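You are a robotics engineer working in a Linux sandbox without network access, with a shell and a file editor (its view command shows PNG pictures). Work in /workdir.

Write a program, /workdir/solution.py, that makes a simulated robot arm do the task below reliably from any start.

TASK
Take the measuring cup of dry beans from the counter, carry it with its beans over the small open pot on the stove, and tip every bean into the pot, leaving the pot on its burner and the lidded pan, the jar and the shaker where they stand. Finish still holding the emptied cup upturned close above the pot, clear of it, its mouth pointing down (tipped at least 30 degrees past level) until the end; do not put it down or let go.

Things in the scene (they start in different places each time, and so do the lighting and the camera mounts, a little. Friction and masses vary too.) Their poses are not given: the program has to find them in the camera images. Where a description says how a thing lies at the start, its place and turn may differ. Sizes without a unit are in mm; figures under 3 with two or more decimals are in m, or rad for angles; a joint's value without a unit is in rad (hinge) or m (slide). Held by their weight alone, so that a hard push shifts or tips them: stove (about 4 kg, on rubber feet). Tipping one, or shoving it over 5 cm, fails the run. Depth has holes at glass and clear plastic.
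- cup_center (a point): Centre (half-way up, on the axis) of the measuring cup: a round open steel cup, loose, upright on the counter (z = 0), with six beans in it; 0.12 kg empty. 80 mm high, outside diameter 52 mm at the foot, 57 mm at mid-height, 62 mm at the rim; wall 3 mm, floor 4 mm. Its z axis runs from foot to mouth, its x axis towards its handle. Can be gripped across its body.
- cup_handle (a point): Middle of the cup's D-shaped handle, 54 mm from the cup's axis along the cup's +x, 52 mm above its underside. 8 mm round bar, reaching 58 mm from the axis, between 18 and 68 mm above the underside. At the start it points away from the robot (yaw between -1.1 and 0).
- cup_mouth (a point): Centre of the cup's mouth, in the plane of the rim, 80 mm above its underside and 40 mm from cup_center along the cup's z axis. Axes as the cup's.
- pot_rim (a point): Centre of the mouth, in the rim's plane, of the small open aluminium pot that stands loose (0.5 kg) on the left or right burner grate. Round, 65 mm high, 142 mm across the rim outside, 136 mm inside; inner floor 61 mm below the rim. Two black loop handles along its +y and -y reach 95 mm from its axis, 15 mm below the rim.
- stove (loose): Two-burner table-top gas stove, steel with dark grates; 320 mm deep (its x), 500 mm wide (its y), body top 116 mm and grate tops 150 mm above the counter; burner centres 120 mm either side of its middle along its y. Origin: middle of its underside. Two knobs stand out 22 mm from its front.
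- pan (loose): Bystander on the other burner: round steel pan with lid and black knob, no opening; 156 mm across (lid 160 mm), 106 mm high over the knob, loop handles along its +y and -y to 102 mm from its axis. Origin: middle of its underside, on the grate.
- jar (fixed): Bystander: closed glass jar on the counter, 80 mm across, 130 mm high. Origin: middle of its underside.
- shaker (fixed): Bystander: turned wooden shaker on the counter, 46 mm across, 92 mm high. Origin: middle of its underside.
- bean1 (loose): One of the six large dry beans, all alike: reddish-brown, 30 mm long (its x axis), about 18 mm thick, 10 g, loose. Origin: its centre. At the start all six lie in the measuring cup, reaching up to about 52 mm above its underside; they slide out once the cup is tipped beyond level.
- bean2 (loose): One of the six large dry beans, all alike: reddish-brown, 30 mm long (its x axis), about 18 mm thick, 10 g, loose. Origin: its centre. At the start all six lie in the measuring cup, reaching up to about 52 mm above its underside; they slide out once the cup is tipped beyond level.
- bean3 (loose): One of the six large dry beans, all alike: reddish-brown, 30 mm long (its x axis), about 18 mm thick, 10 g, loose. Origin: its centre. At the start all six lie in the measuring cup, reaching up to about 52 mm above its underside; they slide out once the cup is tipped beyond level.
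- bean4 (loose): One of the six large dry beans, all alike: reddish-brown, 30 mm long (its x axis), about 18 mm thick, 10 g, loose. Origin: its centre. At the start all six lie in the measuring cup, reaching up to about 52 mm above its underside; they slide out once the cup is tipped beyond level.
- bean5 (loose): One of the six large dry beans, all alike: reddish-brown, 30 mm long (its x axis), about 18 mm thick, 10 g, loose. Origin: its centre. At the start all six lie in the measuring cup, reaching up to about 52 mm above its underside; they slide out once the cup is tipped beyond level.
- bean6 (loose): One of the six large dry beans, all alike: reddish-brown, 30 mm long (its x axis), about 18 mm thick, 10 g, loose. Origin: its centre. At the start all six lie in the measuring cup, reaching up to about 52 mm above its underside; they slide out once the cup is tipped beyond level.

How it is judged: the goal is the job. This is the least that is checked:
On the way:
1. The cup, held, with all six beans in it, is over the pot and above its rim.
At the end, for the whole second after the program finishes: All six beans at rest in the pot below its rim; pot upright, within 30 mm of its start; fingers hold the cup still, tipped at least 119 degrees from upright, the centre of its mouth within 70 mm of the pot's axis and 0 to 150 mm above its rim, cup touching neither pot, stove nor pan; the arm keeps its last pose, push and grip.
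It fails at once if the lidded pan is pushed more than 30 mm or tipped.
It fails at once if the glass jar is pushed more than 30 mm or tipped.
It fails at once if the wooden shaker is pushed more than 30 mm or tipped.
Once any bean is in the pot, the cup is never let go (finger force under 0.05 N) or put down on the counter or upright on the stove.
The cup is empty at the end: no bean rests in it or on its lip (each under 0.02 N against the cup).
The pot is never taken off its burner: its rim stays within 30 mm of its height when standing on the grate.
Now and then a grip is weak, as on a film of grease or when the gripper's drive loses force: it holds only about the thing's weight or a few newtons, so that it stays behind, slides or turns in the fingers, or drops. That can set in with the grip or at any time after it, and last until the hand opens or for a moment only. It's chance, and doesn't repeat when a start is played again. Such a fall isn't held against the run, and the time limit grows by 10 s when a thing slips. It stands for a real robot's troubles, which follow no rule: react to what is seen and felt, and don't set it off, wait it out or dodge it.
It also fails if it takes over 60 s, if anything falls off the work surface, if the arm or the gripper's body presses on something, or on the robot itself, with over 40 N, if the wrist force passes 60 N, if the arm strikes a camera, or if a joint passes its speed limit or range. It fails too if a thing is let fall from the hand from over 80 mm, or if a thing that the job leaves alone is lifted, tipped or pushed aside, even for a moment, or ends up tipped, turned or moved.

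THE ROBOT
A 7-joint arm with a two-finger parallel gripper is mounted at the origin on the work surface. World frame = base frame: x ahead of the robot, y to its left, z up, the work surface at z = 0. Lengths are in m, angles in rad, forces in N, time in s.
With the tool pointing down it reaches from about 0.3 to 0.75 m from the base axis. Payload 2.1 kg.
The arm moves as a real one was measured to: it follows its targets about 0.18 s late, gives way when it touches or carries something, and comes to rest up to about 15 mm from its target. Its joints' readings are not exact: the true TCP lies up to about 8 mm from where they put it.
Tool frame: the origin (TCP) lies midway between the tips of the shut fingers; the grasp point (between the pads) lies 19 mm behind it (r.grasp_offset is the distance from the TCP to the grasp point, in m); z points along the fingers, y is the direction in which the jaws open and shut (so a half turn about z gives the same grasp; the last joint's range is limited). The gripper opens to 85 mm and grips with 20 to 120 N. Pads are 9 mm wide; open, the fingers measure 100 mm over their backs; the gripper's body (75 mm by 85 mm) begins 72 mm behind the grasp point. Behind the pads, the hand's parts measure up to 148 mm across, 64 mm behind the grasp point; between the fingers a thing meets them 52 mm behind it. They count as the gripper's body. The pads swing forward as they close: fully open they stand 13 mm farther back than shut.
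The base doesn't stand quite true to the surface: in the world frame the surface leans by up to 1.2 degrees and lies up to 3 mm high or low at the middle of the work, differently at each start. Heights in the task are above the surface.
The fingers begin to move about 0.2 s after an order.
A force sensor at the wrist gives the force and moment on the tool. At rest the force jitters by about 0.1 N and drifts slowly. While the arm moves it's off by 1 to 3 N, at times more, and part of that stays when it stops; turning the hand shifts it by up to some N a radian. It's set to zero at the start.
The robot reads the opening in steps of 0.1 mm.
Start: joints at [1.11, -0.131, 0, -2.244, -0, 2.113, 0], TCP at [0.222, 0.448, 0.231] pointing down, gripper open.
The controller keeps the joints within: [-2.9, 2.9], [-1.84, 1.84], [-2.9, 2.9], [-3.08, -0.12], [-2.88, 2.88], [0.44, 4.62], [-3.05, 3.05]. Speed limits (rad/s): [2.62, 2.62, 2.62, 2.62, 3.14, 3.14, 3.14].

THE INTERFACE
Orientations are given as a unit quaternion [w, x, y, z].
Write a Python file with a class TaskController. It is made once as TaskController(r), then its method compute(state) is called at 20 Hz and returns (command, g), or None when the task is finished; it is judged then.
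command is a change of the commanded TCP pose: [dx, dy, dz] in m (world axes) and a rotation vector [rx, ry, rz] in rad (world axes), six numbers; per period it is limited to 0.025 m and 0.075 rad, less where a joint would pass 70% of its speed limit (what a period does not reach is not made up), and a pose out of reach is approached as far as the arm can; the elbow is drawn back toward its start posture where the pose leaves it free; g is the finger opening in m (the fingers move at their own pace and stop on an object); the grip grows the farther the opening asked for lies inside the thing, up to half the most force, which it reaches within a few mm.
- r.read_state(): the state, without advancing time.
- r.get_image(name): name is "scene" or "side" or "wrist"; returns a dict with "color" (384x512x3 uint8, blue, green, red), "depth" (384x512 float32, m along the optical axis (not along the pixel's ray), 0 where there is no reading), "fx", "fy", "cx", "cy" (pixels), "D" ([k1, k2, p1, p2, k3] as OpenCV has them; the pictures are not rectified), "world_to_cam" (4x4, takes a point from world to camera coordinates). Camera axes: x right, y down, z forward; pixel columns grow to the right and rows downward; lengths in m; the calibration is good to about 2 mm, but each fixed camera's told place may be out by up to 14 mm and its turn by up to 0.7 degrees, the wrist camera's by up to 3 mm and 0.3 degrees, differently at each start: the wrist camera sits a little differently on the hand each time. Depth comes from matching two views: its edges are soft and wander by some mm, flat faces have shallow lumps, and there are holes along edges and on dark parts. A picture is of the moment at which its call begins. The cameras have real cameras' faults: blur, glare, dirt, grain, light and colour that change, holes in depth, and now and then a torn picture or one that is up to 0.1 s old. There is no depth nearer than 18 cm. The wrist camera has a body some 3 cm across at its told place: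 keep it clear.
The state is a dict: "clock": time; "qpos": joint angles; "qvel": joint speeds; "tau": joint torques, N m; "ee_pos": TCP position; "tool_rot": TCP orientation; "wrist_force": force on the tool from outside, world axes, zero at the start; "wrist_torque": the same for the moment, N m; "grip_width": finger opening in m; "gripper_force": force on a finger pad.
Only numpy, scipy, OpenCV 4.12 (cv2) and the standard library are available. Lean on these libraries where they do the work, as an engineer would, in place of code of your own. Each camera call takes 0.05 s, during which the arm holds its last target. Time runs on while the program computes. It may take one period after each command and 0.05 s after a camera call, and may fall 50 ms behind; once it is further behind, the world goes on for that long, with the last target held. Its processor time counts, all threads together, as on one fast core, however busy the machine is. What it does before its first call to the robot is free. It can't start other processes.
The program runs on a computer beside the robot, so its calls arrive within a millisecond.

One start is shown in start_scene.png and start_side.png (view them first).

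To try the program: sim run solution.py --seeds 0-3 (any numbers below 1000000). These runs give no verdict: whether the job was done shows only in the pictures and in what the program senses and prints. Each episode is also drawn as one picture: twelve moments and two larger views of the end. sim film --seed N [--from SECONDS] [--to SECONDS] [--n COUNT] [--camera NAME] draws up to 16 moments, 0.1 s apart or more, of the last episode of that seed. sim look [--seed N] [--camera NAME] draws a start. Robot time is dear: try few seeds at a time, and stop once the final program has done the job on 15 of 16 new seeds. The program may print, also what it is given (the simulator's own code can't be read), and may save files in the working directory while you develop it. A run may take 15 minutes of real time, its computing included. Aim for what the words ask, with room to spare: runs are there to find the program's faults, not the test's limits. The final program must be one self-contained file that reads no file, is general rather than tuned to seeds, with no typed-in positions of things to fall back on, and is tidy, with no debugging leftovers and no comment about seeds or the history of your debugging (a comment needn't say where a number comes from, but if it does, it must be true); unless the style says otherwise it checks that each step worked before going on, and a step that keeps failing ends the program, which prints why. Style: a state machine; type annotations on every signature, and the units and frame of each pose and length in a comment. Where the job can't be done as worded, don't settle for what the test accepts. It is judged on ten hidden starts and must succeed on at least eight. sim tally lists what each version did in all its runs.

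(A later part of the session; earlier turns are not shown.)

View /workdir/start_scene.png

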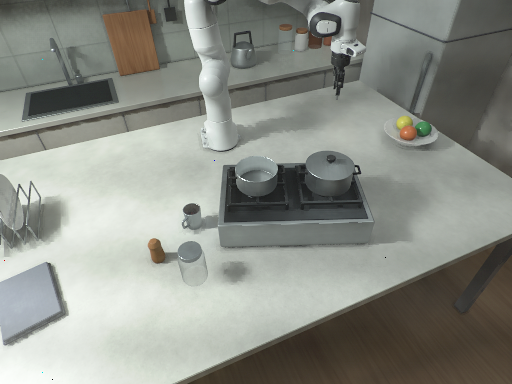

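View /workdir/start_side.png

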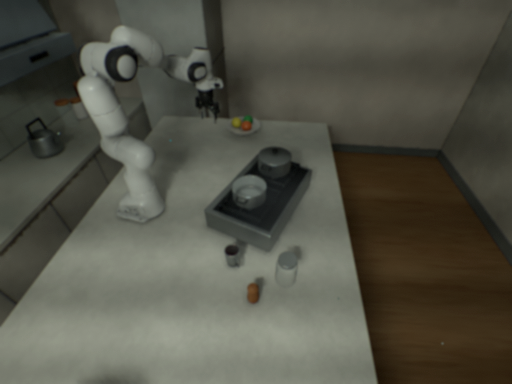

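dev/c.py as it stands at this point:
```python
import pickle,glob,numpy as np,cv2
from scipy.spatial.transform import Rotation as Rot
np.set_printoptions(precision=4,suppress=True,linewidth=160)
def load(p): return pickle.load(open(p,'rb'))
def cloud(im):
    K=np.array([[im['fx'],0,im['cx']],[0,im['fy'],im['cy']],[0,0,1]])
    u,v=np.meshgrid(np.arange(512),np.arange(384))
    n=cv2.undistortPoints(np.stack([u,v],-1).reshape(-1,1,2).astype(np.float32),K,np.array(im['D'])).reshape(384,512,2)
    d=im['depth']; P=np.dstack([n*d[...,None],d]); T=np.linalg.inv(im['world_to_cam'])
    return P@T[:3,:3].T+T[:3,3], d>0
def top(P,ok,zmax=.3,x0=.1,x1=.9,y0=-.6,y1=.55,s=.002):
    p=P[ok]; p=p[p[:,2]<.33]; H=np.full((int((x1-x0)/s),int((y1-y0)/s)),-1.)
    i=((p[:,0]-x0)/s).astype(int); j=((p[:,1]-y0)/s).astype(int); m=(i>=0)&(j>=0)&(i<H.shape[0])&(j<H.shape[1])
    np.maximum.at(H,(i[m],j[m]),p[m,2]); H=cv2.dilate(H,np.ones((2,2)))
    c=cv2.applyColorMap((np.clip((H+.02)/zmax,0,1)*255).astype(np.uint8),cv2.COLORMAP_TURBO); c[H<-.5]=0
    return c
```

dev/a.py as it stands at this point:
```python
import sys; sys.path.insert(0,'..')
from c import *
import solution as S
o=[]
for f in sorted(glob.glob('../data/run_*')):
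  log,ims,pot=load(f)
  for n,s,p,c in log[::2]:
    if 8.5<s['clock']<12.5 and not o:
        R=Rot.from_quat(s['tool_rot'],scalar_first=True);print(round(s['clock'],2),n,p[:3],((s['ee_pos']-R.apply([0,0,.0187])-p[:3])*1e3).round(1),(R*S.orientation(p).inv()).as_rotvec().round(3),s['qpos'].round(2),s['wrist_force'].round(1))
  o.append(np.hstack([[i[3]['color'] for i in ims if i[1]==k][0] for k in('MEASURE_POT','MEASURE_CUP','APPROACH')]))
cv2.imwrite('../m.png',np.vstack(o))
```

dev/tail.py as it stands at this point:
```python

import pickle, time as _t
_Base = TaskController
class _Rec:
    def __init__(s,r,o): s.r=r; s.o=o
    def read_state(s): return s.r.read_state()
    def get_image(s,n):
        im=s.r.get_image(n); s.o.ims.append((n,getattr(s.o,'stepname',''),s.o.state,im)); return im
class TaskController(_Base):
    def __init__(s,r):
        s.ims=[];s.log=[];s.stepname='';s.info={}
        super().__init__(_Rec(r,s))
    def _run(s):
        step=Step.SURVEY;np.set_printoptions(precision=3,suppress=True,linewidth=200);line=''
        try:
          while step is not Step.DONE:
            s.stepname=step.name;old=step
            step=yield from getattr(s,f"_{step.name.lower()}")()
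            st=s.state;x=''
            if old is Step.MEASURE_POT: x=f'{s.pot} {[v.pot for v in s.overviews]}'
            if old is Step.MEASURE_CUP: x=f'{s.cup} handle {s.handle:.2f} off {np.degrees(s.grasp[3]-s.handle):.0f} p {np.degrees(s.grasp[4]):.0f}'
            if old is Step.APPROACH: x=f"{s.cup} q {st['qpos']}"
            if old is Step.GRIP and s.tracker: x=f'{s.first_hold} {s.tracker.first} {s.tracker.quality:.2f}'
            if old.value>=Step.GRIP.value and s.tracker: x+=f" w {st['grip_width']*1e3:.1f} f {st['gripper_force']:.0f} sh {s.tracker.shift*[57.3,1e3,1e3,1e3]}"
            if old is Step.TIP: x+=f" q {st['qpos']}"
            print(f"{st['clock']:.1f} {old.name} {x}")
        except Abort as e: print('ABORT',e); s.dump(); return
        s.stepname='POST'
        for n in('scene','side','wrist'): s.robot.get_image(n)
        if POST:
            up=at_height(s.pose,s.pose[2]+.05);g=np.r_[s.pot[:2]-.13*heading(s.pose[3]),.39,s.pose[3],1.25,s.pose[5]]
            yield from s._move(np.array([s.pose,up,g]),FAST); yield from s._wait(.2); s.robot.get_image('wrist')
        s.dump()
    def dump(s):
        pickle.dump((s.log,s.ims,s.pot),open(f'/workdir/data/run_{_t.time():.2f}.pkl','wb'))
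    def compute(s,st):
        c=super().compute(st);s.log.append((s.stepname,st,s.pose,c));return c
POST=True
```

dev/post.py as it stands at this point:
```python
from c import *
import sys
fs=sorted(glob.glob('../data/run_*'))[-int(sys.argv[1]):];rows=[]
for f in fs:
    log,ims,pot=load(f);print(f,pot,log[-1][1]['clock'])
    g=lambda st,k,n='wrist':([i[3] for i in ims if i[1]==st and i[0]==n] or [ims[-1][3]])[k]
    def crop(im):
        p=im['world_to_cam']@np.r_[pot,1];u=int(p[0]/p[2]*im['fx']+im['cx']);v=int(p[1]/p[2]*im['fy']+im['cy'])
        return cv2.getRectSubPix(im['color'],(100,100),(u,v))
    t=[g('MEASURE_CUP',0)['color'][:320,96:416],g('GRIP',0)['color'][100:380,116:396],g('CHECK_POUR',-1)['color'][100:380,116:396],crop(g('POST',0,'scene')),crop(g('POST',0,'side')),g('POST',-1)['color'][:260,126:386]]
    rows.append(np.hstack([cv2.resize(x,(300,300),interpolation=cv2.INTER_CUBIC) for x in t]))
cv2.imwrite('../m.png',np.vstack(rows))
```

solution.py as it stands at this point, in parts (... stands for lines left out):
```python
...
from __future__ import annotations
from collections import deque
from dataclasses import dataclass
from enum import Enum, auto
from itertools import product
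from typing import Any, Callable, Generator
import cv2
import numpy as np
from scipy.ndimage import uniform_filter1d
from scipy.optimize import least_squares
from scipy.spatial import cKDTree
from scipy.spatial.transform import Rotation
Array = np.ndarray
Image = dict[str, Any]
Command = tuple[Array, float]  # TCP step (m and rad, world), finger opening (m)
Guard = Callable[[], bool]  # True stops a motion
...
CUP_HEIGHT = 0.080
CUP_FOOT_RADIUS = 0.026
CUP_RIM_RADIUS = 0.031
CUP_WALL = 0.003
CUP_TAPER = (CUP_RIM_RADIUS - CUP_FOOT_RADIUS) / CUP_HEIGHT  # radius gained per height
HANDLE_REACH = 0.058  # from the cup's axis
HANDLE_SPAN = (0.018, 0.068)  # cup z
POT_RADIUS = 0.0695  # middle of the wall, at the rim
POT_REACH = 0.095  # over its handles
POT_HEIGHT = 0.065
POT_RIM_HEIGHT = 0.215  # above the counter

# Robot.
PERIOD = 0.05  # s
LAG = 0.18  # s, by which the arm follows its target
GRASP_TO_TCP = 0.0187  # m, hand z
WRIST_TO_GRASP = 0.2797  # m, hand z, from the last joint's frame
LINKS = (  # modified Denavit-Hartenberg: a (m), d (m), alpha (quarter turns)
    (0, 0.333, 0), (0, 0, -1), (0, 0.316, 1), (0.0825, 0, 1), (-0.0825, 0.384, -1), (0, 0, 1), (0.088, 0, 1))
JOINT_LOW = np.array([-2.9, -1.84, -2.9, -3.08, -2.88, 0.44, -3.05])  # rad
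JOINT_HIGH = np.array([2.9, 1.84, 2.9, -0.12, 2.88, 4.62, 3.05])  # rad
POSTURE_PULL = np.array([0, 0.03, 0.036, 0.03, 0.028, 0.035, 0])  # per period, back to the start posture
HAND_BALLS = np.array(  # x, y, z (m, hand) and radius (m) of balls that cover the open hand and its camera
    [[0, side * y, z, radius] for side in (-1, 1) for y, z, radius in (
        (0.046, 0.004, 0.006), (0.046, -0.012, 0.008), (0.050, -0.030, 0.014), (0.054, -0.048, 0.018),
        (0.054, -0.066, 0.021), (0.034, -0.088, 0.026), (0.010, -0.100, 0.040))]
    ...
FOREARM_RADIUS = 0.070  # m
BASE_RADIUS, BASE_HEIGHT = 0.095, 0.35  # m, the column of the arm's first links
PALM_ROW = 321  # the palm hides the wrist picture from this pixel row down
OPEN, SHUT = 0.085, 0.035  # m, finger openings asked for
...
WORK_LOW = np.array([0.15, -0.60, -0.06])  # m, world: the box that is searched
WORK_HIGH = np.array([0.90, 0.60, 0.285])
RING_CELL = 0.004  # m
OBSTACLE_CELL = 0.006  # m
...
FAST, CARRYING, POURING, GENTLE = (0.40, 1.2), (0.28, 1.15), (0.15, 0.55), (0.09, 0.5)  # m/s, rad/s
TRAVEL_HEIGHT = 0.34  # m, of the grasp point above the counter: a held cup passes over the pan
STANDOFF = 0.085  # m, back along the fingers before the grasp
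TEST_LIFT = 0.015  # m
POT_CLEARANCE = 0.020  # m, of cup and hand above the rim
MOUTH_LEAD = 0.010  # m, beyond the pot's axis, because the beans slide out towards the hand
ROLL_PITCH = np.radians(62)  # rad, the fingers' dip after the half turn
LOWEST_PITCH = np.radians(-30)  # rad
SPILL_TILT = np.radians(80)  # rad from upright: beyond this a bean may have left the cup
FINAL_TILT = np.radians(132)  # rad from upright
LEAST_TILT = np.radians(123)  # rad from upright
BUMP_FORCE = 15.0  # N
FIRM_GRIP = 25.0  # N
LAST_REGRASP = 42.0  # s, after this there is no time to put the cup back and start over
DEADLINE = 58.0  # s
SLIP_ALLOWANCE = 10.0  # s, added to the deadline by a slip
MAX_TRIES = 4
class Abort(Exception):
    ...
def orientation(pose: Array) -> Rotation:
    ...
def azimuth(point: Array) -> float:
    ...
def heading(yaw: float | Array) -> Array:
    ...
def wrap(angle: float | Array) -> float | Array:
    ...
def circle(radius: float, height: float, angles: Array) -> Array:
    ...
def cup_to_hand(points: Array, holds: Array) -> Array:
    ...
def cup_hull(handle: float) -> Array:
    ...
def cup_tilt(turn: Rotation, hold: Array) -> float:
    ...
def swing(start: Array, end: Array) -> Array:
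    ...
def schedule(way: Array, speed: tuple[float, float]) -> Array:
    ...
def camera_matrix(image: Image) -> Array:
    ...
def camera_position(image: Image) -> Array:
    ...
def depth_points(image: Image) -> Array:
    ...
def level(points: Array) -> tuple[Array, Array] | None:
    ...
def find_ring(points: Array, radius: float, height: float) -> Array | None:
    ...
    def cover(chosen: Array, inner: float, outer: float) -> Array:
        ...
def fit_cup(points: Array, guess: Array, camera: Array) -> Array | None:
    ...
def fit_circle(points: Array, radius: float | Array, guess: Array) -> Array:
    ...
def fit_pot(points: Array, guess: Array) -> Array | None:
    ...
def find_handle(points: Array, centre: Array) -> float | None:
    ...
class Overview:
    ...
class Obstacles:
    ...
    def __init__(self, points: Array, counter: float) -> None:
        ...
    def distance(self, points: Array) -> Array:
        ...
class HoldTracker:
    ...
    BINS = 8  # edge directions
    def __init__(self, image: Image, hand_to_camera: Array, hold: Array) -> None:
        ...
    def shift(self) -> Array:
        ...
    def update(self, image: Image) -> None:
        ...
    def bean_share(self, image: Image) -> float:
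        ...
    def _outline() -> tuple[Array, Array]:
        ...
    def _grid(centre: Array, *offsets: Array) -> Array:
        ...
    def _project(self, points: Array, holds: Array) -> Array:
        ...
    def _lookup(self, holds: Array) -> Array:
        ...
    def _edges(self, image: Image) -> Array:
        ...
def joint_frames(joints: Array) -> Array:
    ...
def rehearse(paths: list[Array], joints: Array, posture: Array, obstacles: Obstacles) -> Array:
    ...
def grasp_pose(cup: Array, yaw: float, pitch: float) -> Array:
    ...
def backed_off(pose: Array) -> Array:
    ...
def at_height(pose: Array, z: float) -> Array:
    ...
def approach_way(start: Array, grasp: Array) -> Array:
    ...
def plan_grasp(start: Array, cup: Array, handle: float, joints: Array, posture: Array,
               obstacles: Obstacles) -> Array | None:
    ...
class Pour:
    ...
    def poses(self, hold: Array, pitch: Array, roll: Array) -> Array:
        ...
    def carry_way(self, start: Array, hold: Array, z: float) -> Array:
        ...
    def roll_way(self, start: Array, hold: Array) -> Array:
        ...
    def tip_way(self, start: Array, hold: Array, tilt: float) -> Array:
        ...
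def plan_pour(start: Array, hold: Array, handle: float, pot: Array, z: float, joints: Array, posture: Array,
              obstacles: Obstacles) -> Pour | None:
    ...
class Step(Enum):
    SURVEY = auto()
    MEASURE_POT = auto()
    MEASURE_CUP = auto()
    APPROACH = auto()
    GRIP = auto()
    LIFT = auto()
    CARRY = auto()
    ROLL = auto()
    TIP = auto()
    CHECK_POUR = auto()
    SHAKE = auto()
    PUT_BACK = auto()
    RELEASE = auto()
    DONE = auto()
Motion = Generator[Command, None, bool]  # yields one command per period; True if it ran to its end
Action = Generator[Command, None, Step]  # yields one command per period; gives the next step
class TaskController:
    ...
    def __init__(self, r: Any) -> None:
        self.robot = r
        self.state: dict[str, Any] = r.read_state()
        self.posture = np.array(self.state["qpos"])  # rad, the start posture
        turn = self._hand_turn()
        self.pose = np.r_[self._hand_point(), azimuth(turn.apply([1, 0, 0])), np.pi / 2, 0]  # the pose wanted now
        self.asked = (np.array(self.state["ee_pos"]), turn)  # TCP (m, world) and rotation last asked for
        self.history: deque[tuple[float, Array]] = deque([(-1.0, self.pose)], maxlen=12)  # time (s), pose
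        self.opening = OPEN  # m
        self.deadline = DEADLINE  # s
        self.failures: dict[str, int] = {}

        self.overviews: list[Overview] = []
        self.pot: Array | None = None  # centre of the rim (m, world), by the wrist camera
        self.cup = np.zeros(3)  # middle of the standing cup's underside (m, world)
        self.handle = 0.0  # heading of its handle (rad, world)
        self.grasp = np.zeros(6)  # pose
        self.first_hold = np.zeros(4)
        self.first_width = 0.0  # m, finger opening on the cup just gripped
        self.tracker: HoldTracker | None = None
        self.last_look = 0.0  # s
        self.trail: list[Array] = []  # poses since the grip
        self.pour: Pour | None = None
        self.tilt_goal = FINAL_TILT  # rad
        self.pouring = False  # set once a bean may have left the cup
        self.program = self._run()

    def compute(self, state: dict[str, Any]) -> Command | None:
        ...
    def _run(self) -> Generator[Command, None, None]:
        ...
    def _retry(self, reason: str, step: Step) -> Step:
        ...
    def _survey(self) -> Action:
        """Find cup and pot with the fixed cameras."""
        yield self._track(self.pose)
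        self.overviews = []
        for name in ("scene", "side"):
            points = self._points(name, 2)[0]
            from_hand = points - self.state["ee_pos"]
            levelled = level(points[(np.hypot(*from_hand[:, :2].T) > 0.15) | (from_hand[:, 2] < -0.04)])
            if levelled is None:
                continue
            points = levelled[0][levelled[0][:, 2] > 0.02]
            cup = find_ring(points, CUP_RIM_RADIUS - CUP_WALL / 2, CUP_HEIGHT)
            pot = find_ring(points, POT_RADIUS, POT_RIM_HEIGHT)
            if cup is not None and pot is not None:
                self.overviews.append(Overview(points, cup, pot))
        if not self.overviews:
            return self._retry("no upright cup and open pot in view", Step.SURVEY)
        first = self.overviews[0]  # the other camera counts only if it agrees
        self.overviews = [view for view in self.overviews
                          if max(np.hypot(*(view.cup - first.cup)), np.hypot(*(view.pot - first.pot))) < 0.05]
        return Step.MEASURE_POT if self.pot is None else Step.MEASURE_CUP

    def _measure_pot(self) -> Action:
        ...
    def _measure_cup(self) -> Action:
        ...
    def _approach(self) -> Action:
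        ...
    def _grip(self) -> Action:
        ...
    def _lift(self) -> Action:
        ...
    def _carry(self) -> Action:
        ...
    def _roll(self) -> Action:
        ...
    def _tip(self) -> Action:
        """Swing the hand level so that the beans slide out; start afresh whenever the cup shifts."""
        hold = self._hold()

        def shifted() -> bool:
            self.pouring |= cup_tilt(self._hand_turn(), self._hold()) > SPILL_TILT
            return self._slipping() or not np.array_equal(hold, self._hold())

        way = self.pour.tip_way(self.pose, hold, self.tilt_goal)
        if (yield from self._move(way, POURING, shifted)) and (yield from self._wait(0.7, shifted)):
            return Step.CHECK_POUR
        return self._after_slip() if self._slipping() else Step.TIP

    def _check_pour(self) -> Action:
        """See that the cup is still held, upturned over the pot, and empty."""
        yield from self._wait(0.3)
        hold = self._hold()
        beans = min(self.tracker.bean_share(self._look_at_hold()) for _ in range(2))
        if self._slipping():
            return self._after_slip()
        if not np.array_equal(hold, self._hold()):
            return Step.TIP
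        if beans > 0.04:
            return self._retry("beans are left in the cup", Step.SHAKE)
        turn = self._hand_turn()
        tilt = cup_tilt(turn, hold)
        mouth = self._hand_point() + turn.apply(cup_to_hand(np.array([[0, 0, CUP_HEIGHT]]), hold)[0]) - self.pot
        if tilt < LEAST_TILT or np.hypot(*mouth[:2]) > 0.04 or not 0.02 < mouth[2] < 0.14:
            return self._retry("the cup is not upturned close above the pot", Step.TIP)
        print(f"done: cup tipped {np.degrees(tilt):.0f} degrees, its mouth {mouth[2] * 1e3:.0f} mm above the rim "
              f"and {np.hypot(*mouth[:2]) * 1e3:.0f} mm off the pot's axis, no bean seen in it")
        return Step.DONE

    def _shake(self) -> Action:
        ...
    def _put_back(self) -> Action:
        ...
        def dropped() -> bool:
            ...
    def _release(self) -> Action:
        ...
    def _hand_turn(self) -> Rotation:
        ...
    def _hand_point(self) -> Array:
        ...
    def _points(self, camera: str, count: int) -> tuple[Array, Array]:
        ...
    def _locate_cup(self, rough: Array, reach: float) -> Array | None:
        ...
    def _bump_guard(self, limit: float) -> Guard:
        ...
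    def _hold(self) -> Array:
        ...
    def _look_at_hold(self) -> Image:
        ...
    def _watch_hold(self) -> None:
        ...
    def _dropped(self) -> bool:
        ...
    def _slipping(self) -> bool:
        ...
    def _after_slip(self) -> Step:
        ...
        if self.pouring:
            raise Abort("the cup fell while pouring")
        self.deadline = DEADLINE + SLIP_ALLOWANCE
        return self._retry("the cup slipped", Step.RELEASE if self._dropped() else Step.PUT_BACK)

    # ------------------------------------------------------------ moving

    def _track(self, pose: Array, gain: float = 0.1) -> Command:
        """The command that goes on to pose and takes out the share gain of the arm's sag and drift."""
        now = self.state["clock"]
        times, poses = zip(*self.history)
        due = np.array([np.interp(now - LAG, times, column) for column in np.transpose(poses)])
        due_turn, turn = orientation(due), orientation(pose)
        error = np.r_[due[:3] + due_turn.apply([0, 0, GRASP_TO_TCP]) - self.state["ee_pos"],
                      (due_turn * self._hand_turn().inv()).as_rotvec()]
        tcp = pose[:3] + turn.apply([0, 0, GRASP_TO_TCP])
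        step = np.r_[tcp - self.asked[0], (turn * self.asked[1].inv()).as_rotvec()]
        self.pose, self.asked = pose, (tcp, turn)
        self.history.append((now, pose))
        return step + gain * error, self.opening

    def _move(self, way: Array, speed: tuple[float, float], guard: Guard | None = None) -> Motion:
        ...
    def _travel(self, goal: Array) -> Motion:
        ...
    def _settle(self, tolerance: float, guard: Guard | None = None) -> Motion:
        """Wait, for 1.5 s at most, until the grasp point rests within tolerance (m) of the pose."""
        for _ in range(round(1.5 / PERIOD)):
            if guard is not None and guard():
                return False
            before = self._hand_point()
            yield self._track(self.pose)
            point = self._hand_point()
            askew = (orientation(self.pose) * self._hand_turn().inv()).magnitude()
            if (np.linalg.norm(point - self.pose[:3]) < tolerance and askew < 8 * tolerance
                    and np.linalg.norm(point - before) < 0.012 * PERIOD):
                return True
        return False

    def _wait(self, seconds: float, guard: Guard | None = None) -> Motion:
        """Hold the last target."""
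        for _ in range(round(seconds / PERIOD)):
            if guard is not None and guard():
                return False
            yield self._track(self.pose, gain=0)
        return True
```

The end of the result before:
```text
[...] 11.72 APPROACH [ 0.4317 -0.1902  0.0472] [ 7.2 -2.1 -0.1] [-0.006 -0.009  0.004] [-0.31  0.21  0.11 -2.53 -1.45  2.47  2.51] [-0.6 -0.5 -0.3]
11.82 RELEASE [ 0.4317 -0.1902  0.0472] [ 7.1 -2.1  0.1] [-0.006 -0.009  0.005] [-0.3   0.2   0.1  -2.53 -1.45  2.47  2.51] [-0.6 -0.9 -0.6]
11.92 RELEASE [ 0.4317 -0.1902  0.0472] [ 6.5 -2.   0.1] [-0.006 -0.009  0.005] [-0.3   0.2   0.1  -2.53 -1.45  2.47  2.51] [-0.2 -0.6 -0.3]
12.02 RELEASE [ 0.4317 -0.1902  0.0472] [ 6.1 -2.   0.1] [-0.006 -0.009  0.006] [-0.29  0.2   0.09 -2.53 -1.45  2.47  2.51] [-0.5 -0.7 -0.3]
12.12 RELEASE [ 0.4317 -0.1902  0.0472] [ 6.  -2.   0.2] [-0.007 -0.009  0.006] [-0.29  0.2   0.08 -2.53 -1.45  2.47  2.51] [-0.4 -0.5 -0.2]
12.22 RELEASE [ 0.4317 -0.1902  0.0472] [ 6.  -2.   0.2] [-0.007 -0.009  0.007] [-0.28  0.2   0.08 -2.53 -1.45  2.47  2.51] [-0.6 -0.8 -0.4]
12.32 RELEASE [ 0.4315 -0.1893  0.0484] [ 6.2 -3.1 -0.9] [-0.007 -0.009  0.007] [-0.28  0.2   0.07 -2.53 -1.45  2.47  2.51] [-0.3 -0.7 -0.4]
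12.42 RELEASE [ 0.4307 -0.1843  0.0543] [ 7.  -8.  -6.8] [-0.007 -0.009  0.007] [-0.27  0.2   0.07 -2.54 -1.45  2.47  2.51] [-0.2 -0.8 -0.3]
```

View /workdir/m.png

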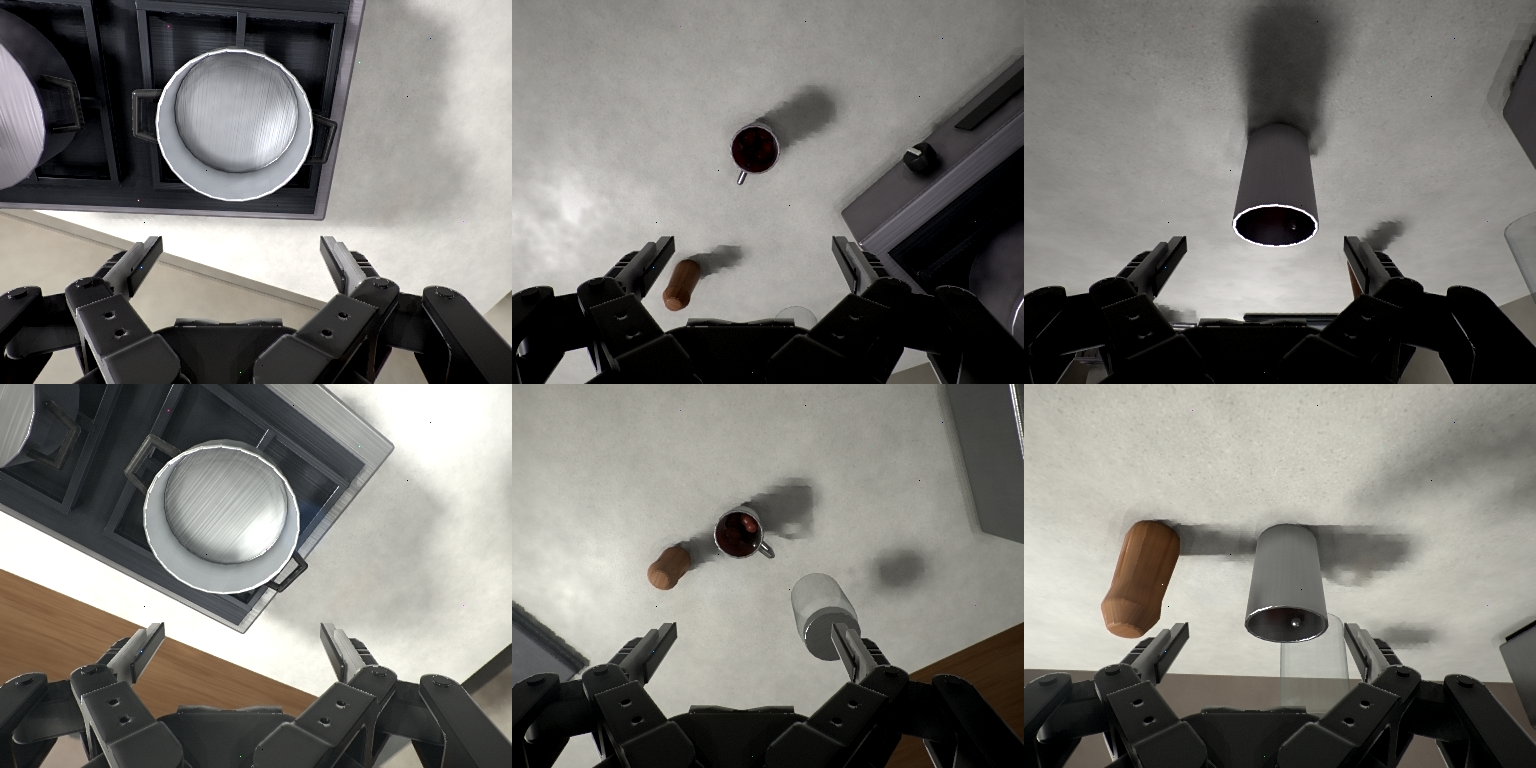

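```bash
cd /workdir/dev; cat > a.py <<'E'
import sys; sys.path.insert(0,'..')
from c import *
import solution as S,k
rows=[];data=[]
for f in sorted(glob.glob('../data/run_*')):
  log,ims,pot=load(f);s=log[0][1];p=s['ee_pos'].copy();R=Rot.from_quat(s['tool_rot'],scalar_first=True);q=s['qpos'].copy()
  T=[];C=[];Q=[];V=[]
  for n,s,_,c in log[:330]:
    p=p+c[0][:3];R=Rot.from_rotvec(c[0][3:])*R
    q,_=k.step(q,p,R.as_matrix(),1,S.POSTURE_PULL);q,_=k.step(q,p,R.as_matrix(),0)
    T.append(s['clock']);C.append(q);Q.append(s['qpos']);V.append(s['qvel'])
  T,C,Q,V=map(np.array,(T,C,Q,V));data.append((T,C,Q,V))
  for j in range(7):
    im=np.full((200,300,3),255,np.uint8);cv2.line(im,(0,100),(300,100),(200,200,200));cv2.line(im,(150,0),(150,200),(200,200,200))
    e=np.interp(T-.18,T,C[:,j])-Q[:,j]
    for a,b in zip(V[:,j],e): cv2.circle(im,(int(150+a*300),int(100-b*2500)),1,(0,0,200),-1)
    rows.append(im)
  if len(data)==1:
    for i in range(160,235,3): print(round(T[i],2),((C[i]-Q[i])*1e3).round(0),(V[i]*1e3).round(0))
cv2.imwrite('../m.png',np.vstack([np.hstack(rows[i*7:i*7+7]) for i in range(2)]))
E
python3 a.py
```

View /workdir/m.png

```text
8.52 [ 108.  -51. -104.  -37.   36.   10.  -46.] [ 180.  -56. -170.  -59.   39.   -0.  -34.]
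8.67 [ 103.  -46. -100.  -32.   34.   10.  -43.] [ 167.  -41. -161.  -44.   40.   10.  -18.]
8.92 [ 96. -31. -88. -18.  31.   3. -37.] [107.  -6. -98.  -7.  24.  -0.  -4.]
9.07 [ 94.  -8. -91.  -6.  13.   0. -22.] [ 140.    0. -112.    2.    9.    2.    0.]
9.22 [ 85.  30. -97.  11. -23.   1.   6.] [ 127.    1. -127.   -1.   -2.   -1.   -0.]
9.37 [  72.   77. -108.   31.  -82.   10.   45.] [ 101.   66. -158.    1.  -34.   -0.    1.]
9.52 [  67.  114. -113.   56. -119.   14.   84.] [  49.  208. -225.   26. -333.   60.  146.]
9.67 [  68.  129. -111.   74. -120.   13.   95.] [  41.  343. -257.  127. -440.   64.  267.]
9.82 [  70.  123. -106.   78. -108.   13.   92.] [  60.  396. -256.  189. -420.   49.  285.]
9.97 [ 70. 100. -96.  70. -85.  13.  78.] [  78.  376. -242.  201. -354.   40.  256.]
10.12 [ 71.  67. -83.  53. -59.  13.  60.] [  94.  288. -207.  166. -241.   34.  185.]
10.27 [ 70.  33. -71.  33. -35.  11.  43.] [ 109.  161. -160.  106. -121.   24.  108.]
10.42 [ 67.  12. -62.  19. -24.  10.  32.] [ 124.   37. -120.   36.  -22.   13.   41.]
10.57 [ 61.   3. -58.  12. -21.  10.  27.] [ 122.   -0. -101.    9.   -0.    9.   19.]
10.72 [ 55.  -5. -55.   6. -18.  11.  23.] [109.  -1. -96.  -1.   0.  12.   9.]
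10.87 [ 50. -13. -51.   1. -15.  11.  20.] [ 93.  -0. -96.  -0.   1.  17.  -0.]
11.02 [ 47. -21. -47.  -4. -12.  10.  17.] [ 84.  -4. -89.  -2.   1.  17.   0.]
11.17 [ 44. -27. -43.  -9.  -8.  10.  14.] [ 79. -22. -82.  -0.   1.  14.   1.]
11.32 [ 41. -29. -40. -15.  -4.   9.  11.] [ 75. -32. -74.  -0.   0.  11.   0.]
11.47 [ 38. -31. -37. -20.   1.   9.   7.] [ 72. -25. -70.   1.  -0.  11.  -1.]
11.62 [ 35. -33. -34. -25.   6.   9.   4.] [ 65. -15. -66.  -1.   0.  11.  -0.]
11.77 [ 33. -34. -32. -29.  10.   9.   2.] [ 60.  -9. -60.  -6.   0.  10.  -1.]
11.92 [ 31. -33. -30. -26.  10.   8.   2.] [ 56. -11. -58. -17.  -1.  10.   0.]
12.07 [ 29. -32. -28. -25.  11.   7.   1.] [ 54.  -7. -54.  -7.  -0.  11.   0.]
12.22 [ 27. -31. -26. -24.  11.   7.   1.] [ 51.  -3. -52.  -1.  -2.  10.   0.]
```

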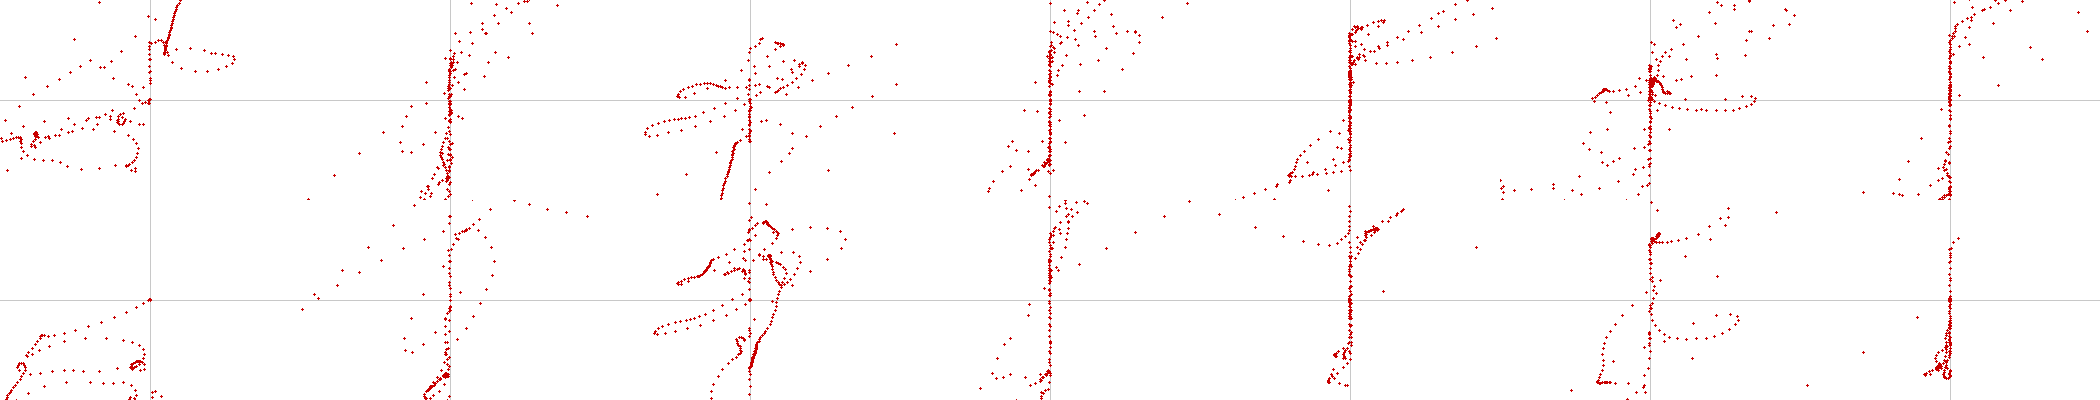

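```bash
cd /workdir/dev; cat > fit.py <<'E'
import sys; sys.path.insert(0,'..')
from c import *
import solution as S,k
from scipy.optimize import least_squares
data=[]
for f in sorted(glob.glob('../data/run_*'))[:2]:
  log,ims,pot=load(f);s=log[0][1];p=s['ee_pos'].copy();R=Rot.from_quat(s['tool_rot'],scalar_first=True);q=s['qpos'].copy()
  T=[];C=[];Q=[]
  for n,s,_,c in log[:330]:
    p=p+c[0][:3];R=Rot.from_rotvec(c[0][3:])*R
    q,_=k.step(q,p,R.as_matrix(),1,S.POSTURE_PULL);q,_=k.step(q,p,R.as_matrix(),0)
    T.append(s['clock']);C.append(q);Q.append(s['qpos'])
  data.append(tuple(map(np.array,(T,C,Q))))
def sim(x,j):
    r=[]
    for T,C,Q in data:
        t=np.arange(T[0],T[-1],.01);c=np.interp(t-x[3],T,C[:,j]).tolist();q=Q[0,j];v=0;o=[]
        for u in c:
            e=u-q;w=(e-max(-x[1],min(x[1],e)))/x[0];v+=(w-v)*.01/x[2];q+=v*.01;o.append(q)
        r.append(np.interp(T,t,o)-Q[:,j])
    return np.concatenate(r)
for j in range(7):
    r=least_squares(sim,[.15,.02,.04,.03],args=(j,),bounds=([.03,0,.011,0],[.5,.1,.3,.2]),loss='soft_l1',f_scale=.005);print(j,r.x,np.median(abs(r.fun)).round(4))
E
python3 fit.py
```

```text
0 [0.1263 0.0533 0.0724 0.    ] 0.0237
1 [0.1642 0.028  0.0855 0.1133] 0.0116
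2 [0.2025 0.0102 0.1377 0.0137] 0.0179
3 [0.2201 0.0277 0.0981 0.0676] 0.0077
4 [0.1488 0.0252 0.0657 0.0879] 0.0053
5 [0.1388 0.006  0.011  0.132 ] 0.0141
6 [0.2073 0.0258 0.0635 0.0606] 0.0071
```

```bash
cd /workdir/dev; cat > tune.py <<'E'
import sys; sys.path.insert(0,'..')
from c import *
import solution as S,k
from multiprocessing import Pool
def trial(cfg,seed):
    kp,ki,lag,fc=cfg;rng=np.random.default_rng(seed)
    cup=np.array([rng.uniform(.42,.58),rng.uniform(-.35,-.18),0]);az=S.azimuth(cup);gr=S.grasp_pose(cup,az+rng.choice([-1,1])*rng.uniform(.6,.9),.87)
    c=np.r_[cup[:2],.31,az,1.48,0];q=k.Q0.copy()
    for w in S.schedule(S.swing(np.array([.5,.3,.36,.5,1.3,0]),c),S.FAST).tolist()+[c]*10:
        w=np.array(w);R=k.ori(*w[3:]);q,_=k.step(q,w[:3]+.0187*R[:,2],R,1,S.POSTURE_PULL)
    g2=gr+np.r_[rng.normal(0,.005,2),0,0,0,0]
    a=np.vstack([S.schedule(S.approach_way(c,gr),S.FAST),[S.backed_off(gr)]*14,S.schedule(np.array([S.backed_off(gr),S.backed_off(g2),g2]),S.GENTLE)]);path=np.vstack([a,[g2]*40])
    D=np.array([.025,.028,.02,.027,.025,.02,.026])*rng.uniform(.7,1.3,7);TT=np.array([.15,.17,.18,.2,.15,.14,.2]);qc=q.copy();v=np.zeros(7);buf=[q]*6;I=np.zeros(6);E=[]
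    for i,w in enumerate(path):
        F=k.frames(q);tp=F[6,:3,3]+.2984*F[6,:3,2];due=np.array([np.interp(i-lag/.05,np.arange(len(path)),x) for x in path.T]);Rd=S.orientation(due)
        e=np.r_[due[:3]+Rd.apply([0,0,.0187])-tp,(Rd*Rot.from_matrix(F[6,:3,:3]).inv()).as_rotvec()];I+=ki*e;o=I+kp*e
        if fc:
            z=F[:,:3,2];J=np.vstack([np.cross(z,tp-F[:,:3,3]).T,z.T]);o=o+J@(fc*np.tanh(np.linalg.pinv(J)@e/.008))
        R=S.orientation(w);p=w[:3]+R.apply([0,0,.0187])+o[:3];Rm=(Rot.from_rotvec(o[3:])*R).as_matrix()
        qc,_=k.step(qc,p,Rm,1,S.POSTURE_PULL);qc,_=k.step(qc,p,Rm,0)
        for _ in range(5):
            buf.append(qc);u=buf.pop(0)-q;v+=((u-np.clip(u,-D,D))/TT-v)*.01/.075;q=q+v*.01
        E.append(S.orientation(g2).inv().apply(tp-.0187*F[6,:3,2]-g2[:3]))
    E=np.array(E)*1e3;n=len(a);N=np.linalg.norm(E,axis=1)
    return N[n+6],N[n+12],N[n+20],N[n+12:].max(),E[n-10:,2].max(),abs(E[n-14:,1]).max()
def go(cfg): return cfg,np.mean([trial(cfg,s) for s in range(8)],0).round(1)
for r in Pool(4).map(go,[(0,.1,.18,0),(1,.1,.25,0),(1,.05,.25,0),(1.3,.1,.25,0),(1,.2,.25,0),(.3,.03,.25,.015),(.3,.06,.25,.015),(0,.04,.25,.02),(.6,.06,.25,.012),(.6,.06,.3,.012),(.6,.12,.28,.012),(.4,.04,.3,.018)]): print(r)
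E
OMP_NUM_THREADS=1 python3 tune.py
```

```text
((0, 0.1, 0.18, 0), array([6.5, 6.8, 7.1, 8.4, 5.5, 5.9]))
((1, 0.1, 0.25, 0), array([2. , 1.9, 2.2, 3.1, 1.2, 4.2]))
((1, 0.05, 0.25, 0), array([2.7, 2.1, 2.5, 3.3, 0.6, 5.6]))
((1.3, 0.1, 0.25, 0), array([1.5, 1.7, 2. , 2.8, 1.1, 4.6]))
((1, 0.2, 0.25, 0), array([2.1, 2.6, 3. , 3.3, 1.7, 3.9]))
((0.3, 0.03, 0.25, 0.015), array([2.9, 2.7, 2.8, 3.6, 0.3, 5.2]))
((0.3, 0.06, 0.25, 0.015), array([1.7, 1.7, 1.9, 2.8, 0.6, 4.2]))
((0, 0.04, 0.25, 0.02), array([2.2, 2.5, 2.5, 3.5, 0.7, 5.2]))
((0.6, 0.06, 0.25, 0.012), array([1.7, 1.8, 2.1, 2.9, 0.5, 4.2]))
((0.6, 0.06, 0.3, 0.012), array([ 2.4,  2. ,  1.9,  2.8, -0.1,  4. ]))
((0.6, 0.12, 0.28, 0.012), array([1.7, 1.4, 1.9, 2.5, 0.6, 3.5]))
((0.4, 0.04, 0.3, 0.018), array([2.9, 3. , 2.8, 3.5, 0.2, 4.8]))
```

```bash
cd /workdir; python3 - <<'E'
s=open('solution.py').read()
def rep(a,b):
    global s
    assert s.count(a)==1,(a,s.count(a)); s=s.replace(a,b)
rep("LAG = 0.18  # s, by which the arm follows its target\n","LAG = 0.25  # s, by which the arm follows a moving target, the joints' friction included\nPROPORTIONAL, INTEGRAL = 1.0, 0.1  # feedback on the hand's pose; the latter per period\n")
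rep("""    def _track(self, pose: Array, gain: float = 0.1) -> Command:
        \"\"\"The command that goes on to pose and takes out the share gain of the arm's sag and drift.\"\"\"""","""    def _track(self, pose: Array) -> Command:
        \"\"\"The command that goes on to pose, with feedback against the arm's sag and friction.\"\"\"""")
rep("""        self.pose, self.asked = pose, (tcp, turn)
        self.history.append((now, pose))
        return step + gain * error, self.opening
""","""        step += PROPORTIONAL * (error - self.error) + INTEGRAL * error
        self.pose, self.asked, self.error = pose, (tcp, turn), error
        self.history.append((now, pose))
        return step, self.opening
""")
rep("        self.opening = OPEN  # m\n","        self.error = np.zeros(6)  # of the TCP in the last period (m and rad, world)\n        self.opening = OPEN  # m\n")
rep('''"""Hold the last target."""''','''"""Stay at the present pose."""''')
rep("self._track(self.pose, gain=0)","self._track(self.pose)")
rep("""        yield from self._wait(0.3)
        hold = self._hold()
        beans""","""        hold = self._hold()
        for _ in range(round(2.5 / PERIOD)):  # the elbow goes on drifting for a while after a motion
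            if self._slipping() or np.abs(self.state["qvel"]).max() < 0.04:
                break
            yield self._track(self.pose)
        for _ in range(round(0.4 / PERIOD)):
            yield np.zeros(6), self.opening
        beans""")
open('solution.py','w').write(s)
t=open('dev/tail.py').read()
t=t.replace("""        pickle.dump((s.log,s.ims,s.pot),open(f'/workdir/data/run_{_t.time():.2f}.pkl','wb'))""","""        n=f'/workdir/data/run_{_t.time():.2f}.pkl';print(n)
        for i in range(0,len(s.ims),30): pickle.dump(s.ims[i:i+30],open(n.replace('run_','ims_')+f'.{i//30}','wb'))
        pickle.dump((s.log,None,s.pot),open(n,'wb'))""")
open('dev/tail.py','w').write(t)
open('dev/c.py','a').write("""
def loadrun(f):
    log,_,pot=load(f);return log,sum([load(g) for g in sorted(glob.glob(f.replace('run_','ims_')+'.*'))],[]),pot
""")
E
sed -i 's/=load(f);print/=loadrun(f);print/' dev/post.py; mkdir data/old; mv data/run_* data/old; df -h . | tail -1
cat solution.py dev/tail.py > dev/d.py; sim run dev/d.py --seeds 1-3; cd dev; python3 post.py 3
```

View /workdir/m.png

```text
/dev/vda        252G  2.4G   79G   3% /
seed 1: ran (28.39 s, 0.29 s of it while the program computed)
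  peaks (forces smoothed over 0.04 s; joint_speed as a share of its limit): {'wrist_N': 6.36, 'joint_speed': 0.68}
  printed:
    0.1 SURVEY 
    2.7 MEASURE_POT [0.651 0.24  0.217] [array([0.652, 0.25 ]), array([0.648, 0.246])]
    5.0 MEASURE_CUP [ 0.578 -0.249  0.002] handle -0.47 off 30 p 50
    10.4 APPROACH [ 0.582 -0.239  0.001] q [-0.202  0.436 -0.189 -2.171  1.916  2.789 -2.222]
    11.1 GRIP [ 0.871  0.05  -0.001  0.   ] [ 0.836  0.048 -0.007 -0.003] 0.44 w 56.1 f 66 sh [0. 0. 0. 0.]
    12.1 LIFT  w 56.1 f 66 sh [0. 0. 0. 0.]
    15.8 CARRY  w 56.1 f 66 sh [ 3.  2. 10.  0.]
    19.6 ROLL  w 56.1 f 66 sh [ 3.  2. 10.  0.]
    23.4 TIP  w 55.8 f 63 sh [ 3.  2. 10.  0.] q [ 0.701  0.309 -0.104 -2.191 -2.211  1.913 -0.483]
    done: cup tipped 132 degrees, its mouth 57 mm above the rim and 9 mm off the pot's axis, no bean seen in it
    24.9 CHECK_POUR  w 55.8 f 63 sh [ 3.  2. 10.  0.]
    /workdir/data/run_1799220516.97.pkl
seed 2: ran (28.5 s, 0.15 s of it while the program computed)
  peaks (forces smoothed over 0.04 s; joint_speed as a share of its limit): {'wrist_N': 5.52, 'joint_speed': 0.69}
  printed:
    0.1 SURVEY 
    2.6 MEASURE_POT [0.625 0.334 0.22 ] [array([0.612, 0.354]), array([0.624, 0.35 ])]
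    5.7 MEASURE_CUP [ 0.565 -0.355 -0.007] handle 0.37 off -18 p 50
    10.7 APPROACH [ 0.571 -0.343 -0.006] q [-0.628  0.522  0.055 -2.047  1.603  2.775 -2.136]
    11.3 GRIP [ 0.871  0.051 -0.001  0.   ] [0.871 0.049 0.001 0.   ] 0.54 w 56.4 f 64 sh [0. 0. 0. 0.]
    12.3 LIFT  w 56.4 f 64 sh [0. 0. 0. 0.]
    17.1 CARRY  w 56.4 f 64 sh [0. 0. 0. 0.]
    20.9 ROLL  w 56.4 f 64 sh [0. 0. 0. 0.]
    24.5 TIP  w 56.3 f 63 sh [0. 0. 0. 0.] q [ 0.845  0.335 -0.145 -2.113 -2.183  2.016 -0.52 ]
    done: cup tipped 132 degrees, its mouth 59 mm above the rim and 10 mm off the pot's axis, no bean seen in it
    25.1 CHECK_POUR  w 56.3 f 63 sh [0. 0. 0. 0.]
    /workdir/data/run_1799220525.46.pkl
seed 3: ran (28.77 s, 0.17 s of it while the program computed)
  peaks (forces smoothed over 0.04 s; joint_speed as a share of its limit): {'wrist_N': 6.44, 'joint_speed': 0.6}
  printed:
    0.1 SURVEY 
    2.6 MEASURE_POT [0.608 0.272 0.22 ] [array([0.604, 0.282]), array([0.612, 0.282])]
    4.9 MEASURE_CUP [ 0.425 -0.199 -0.003] handle -0.89 off -30 p 50
    9.5 APPROACH [ 0.432 -0.19  -0.003] q [-0.43   0.199  0.23  -2.545 -1.441  2.444  2.501]
    10.2 GRIP [ 0.87   0.05  -0.001  0.   ] [0.87  0.052 0.003 0.   ] 0.67 w 56.5 f 66 sh [0. 0. 0. 0.]
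    11.1 LIFT  w 56.5 f 66 sh [0. 0. 0. 0.]
    15.0 CARRY  w 55.1 f 66 sh [-3. -2.  2.  0.]
    18.7 ROLL  w 55.1 f 66 sh [-3. -2.  2.  0.]
    21.3 TIP  w 54.9 f 62 sh [ 3. -4.  0.  0.] q [ 0.763  0.281 -0.049 -2.11  -1.791  1.928 -0.731]
    22.9 TIP  w 54.9 f 62 sh [ 3. -4.  0.  0.] q [ 0.924  0.364 -0.189 -2.108 -1.889  1.776 -0.613]
    done: cup tipped 132 degrees, its mouth 63 mm above the rim and 9 mm off the pot's axis, no bean seen in it
    25.3 CHECK_POUR  w 54.9 f 62 sh [ 3. -4.  0.  0.]
    /workdir/data/run_1799220528.00.pkl
seed 1 drawn, picture: /workdir/pics/film_19_1.png
seed 2 drawn, picture: /workdir/pics/film_19_2.png
seed 3 drawn, picture: /workdir/pics/film_19_3.png
3 run
../data/run_1799220516.97.pkl [0.6508 0.2404 0.2169] 26.9167
../data/run_1799220525.46.pkl [0.625  0.3338 0.2199] 27.1
../data/run_1799220528.00.pkl [0.6077 0.2722 0.2198] 27.3667
```

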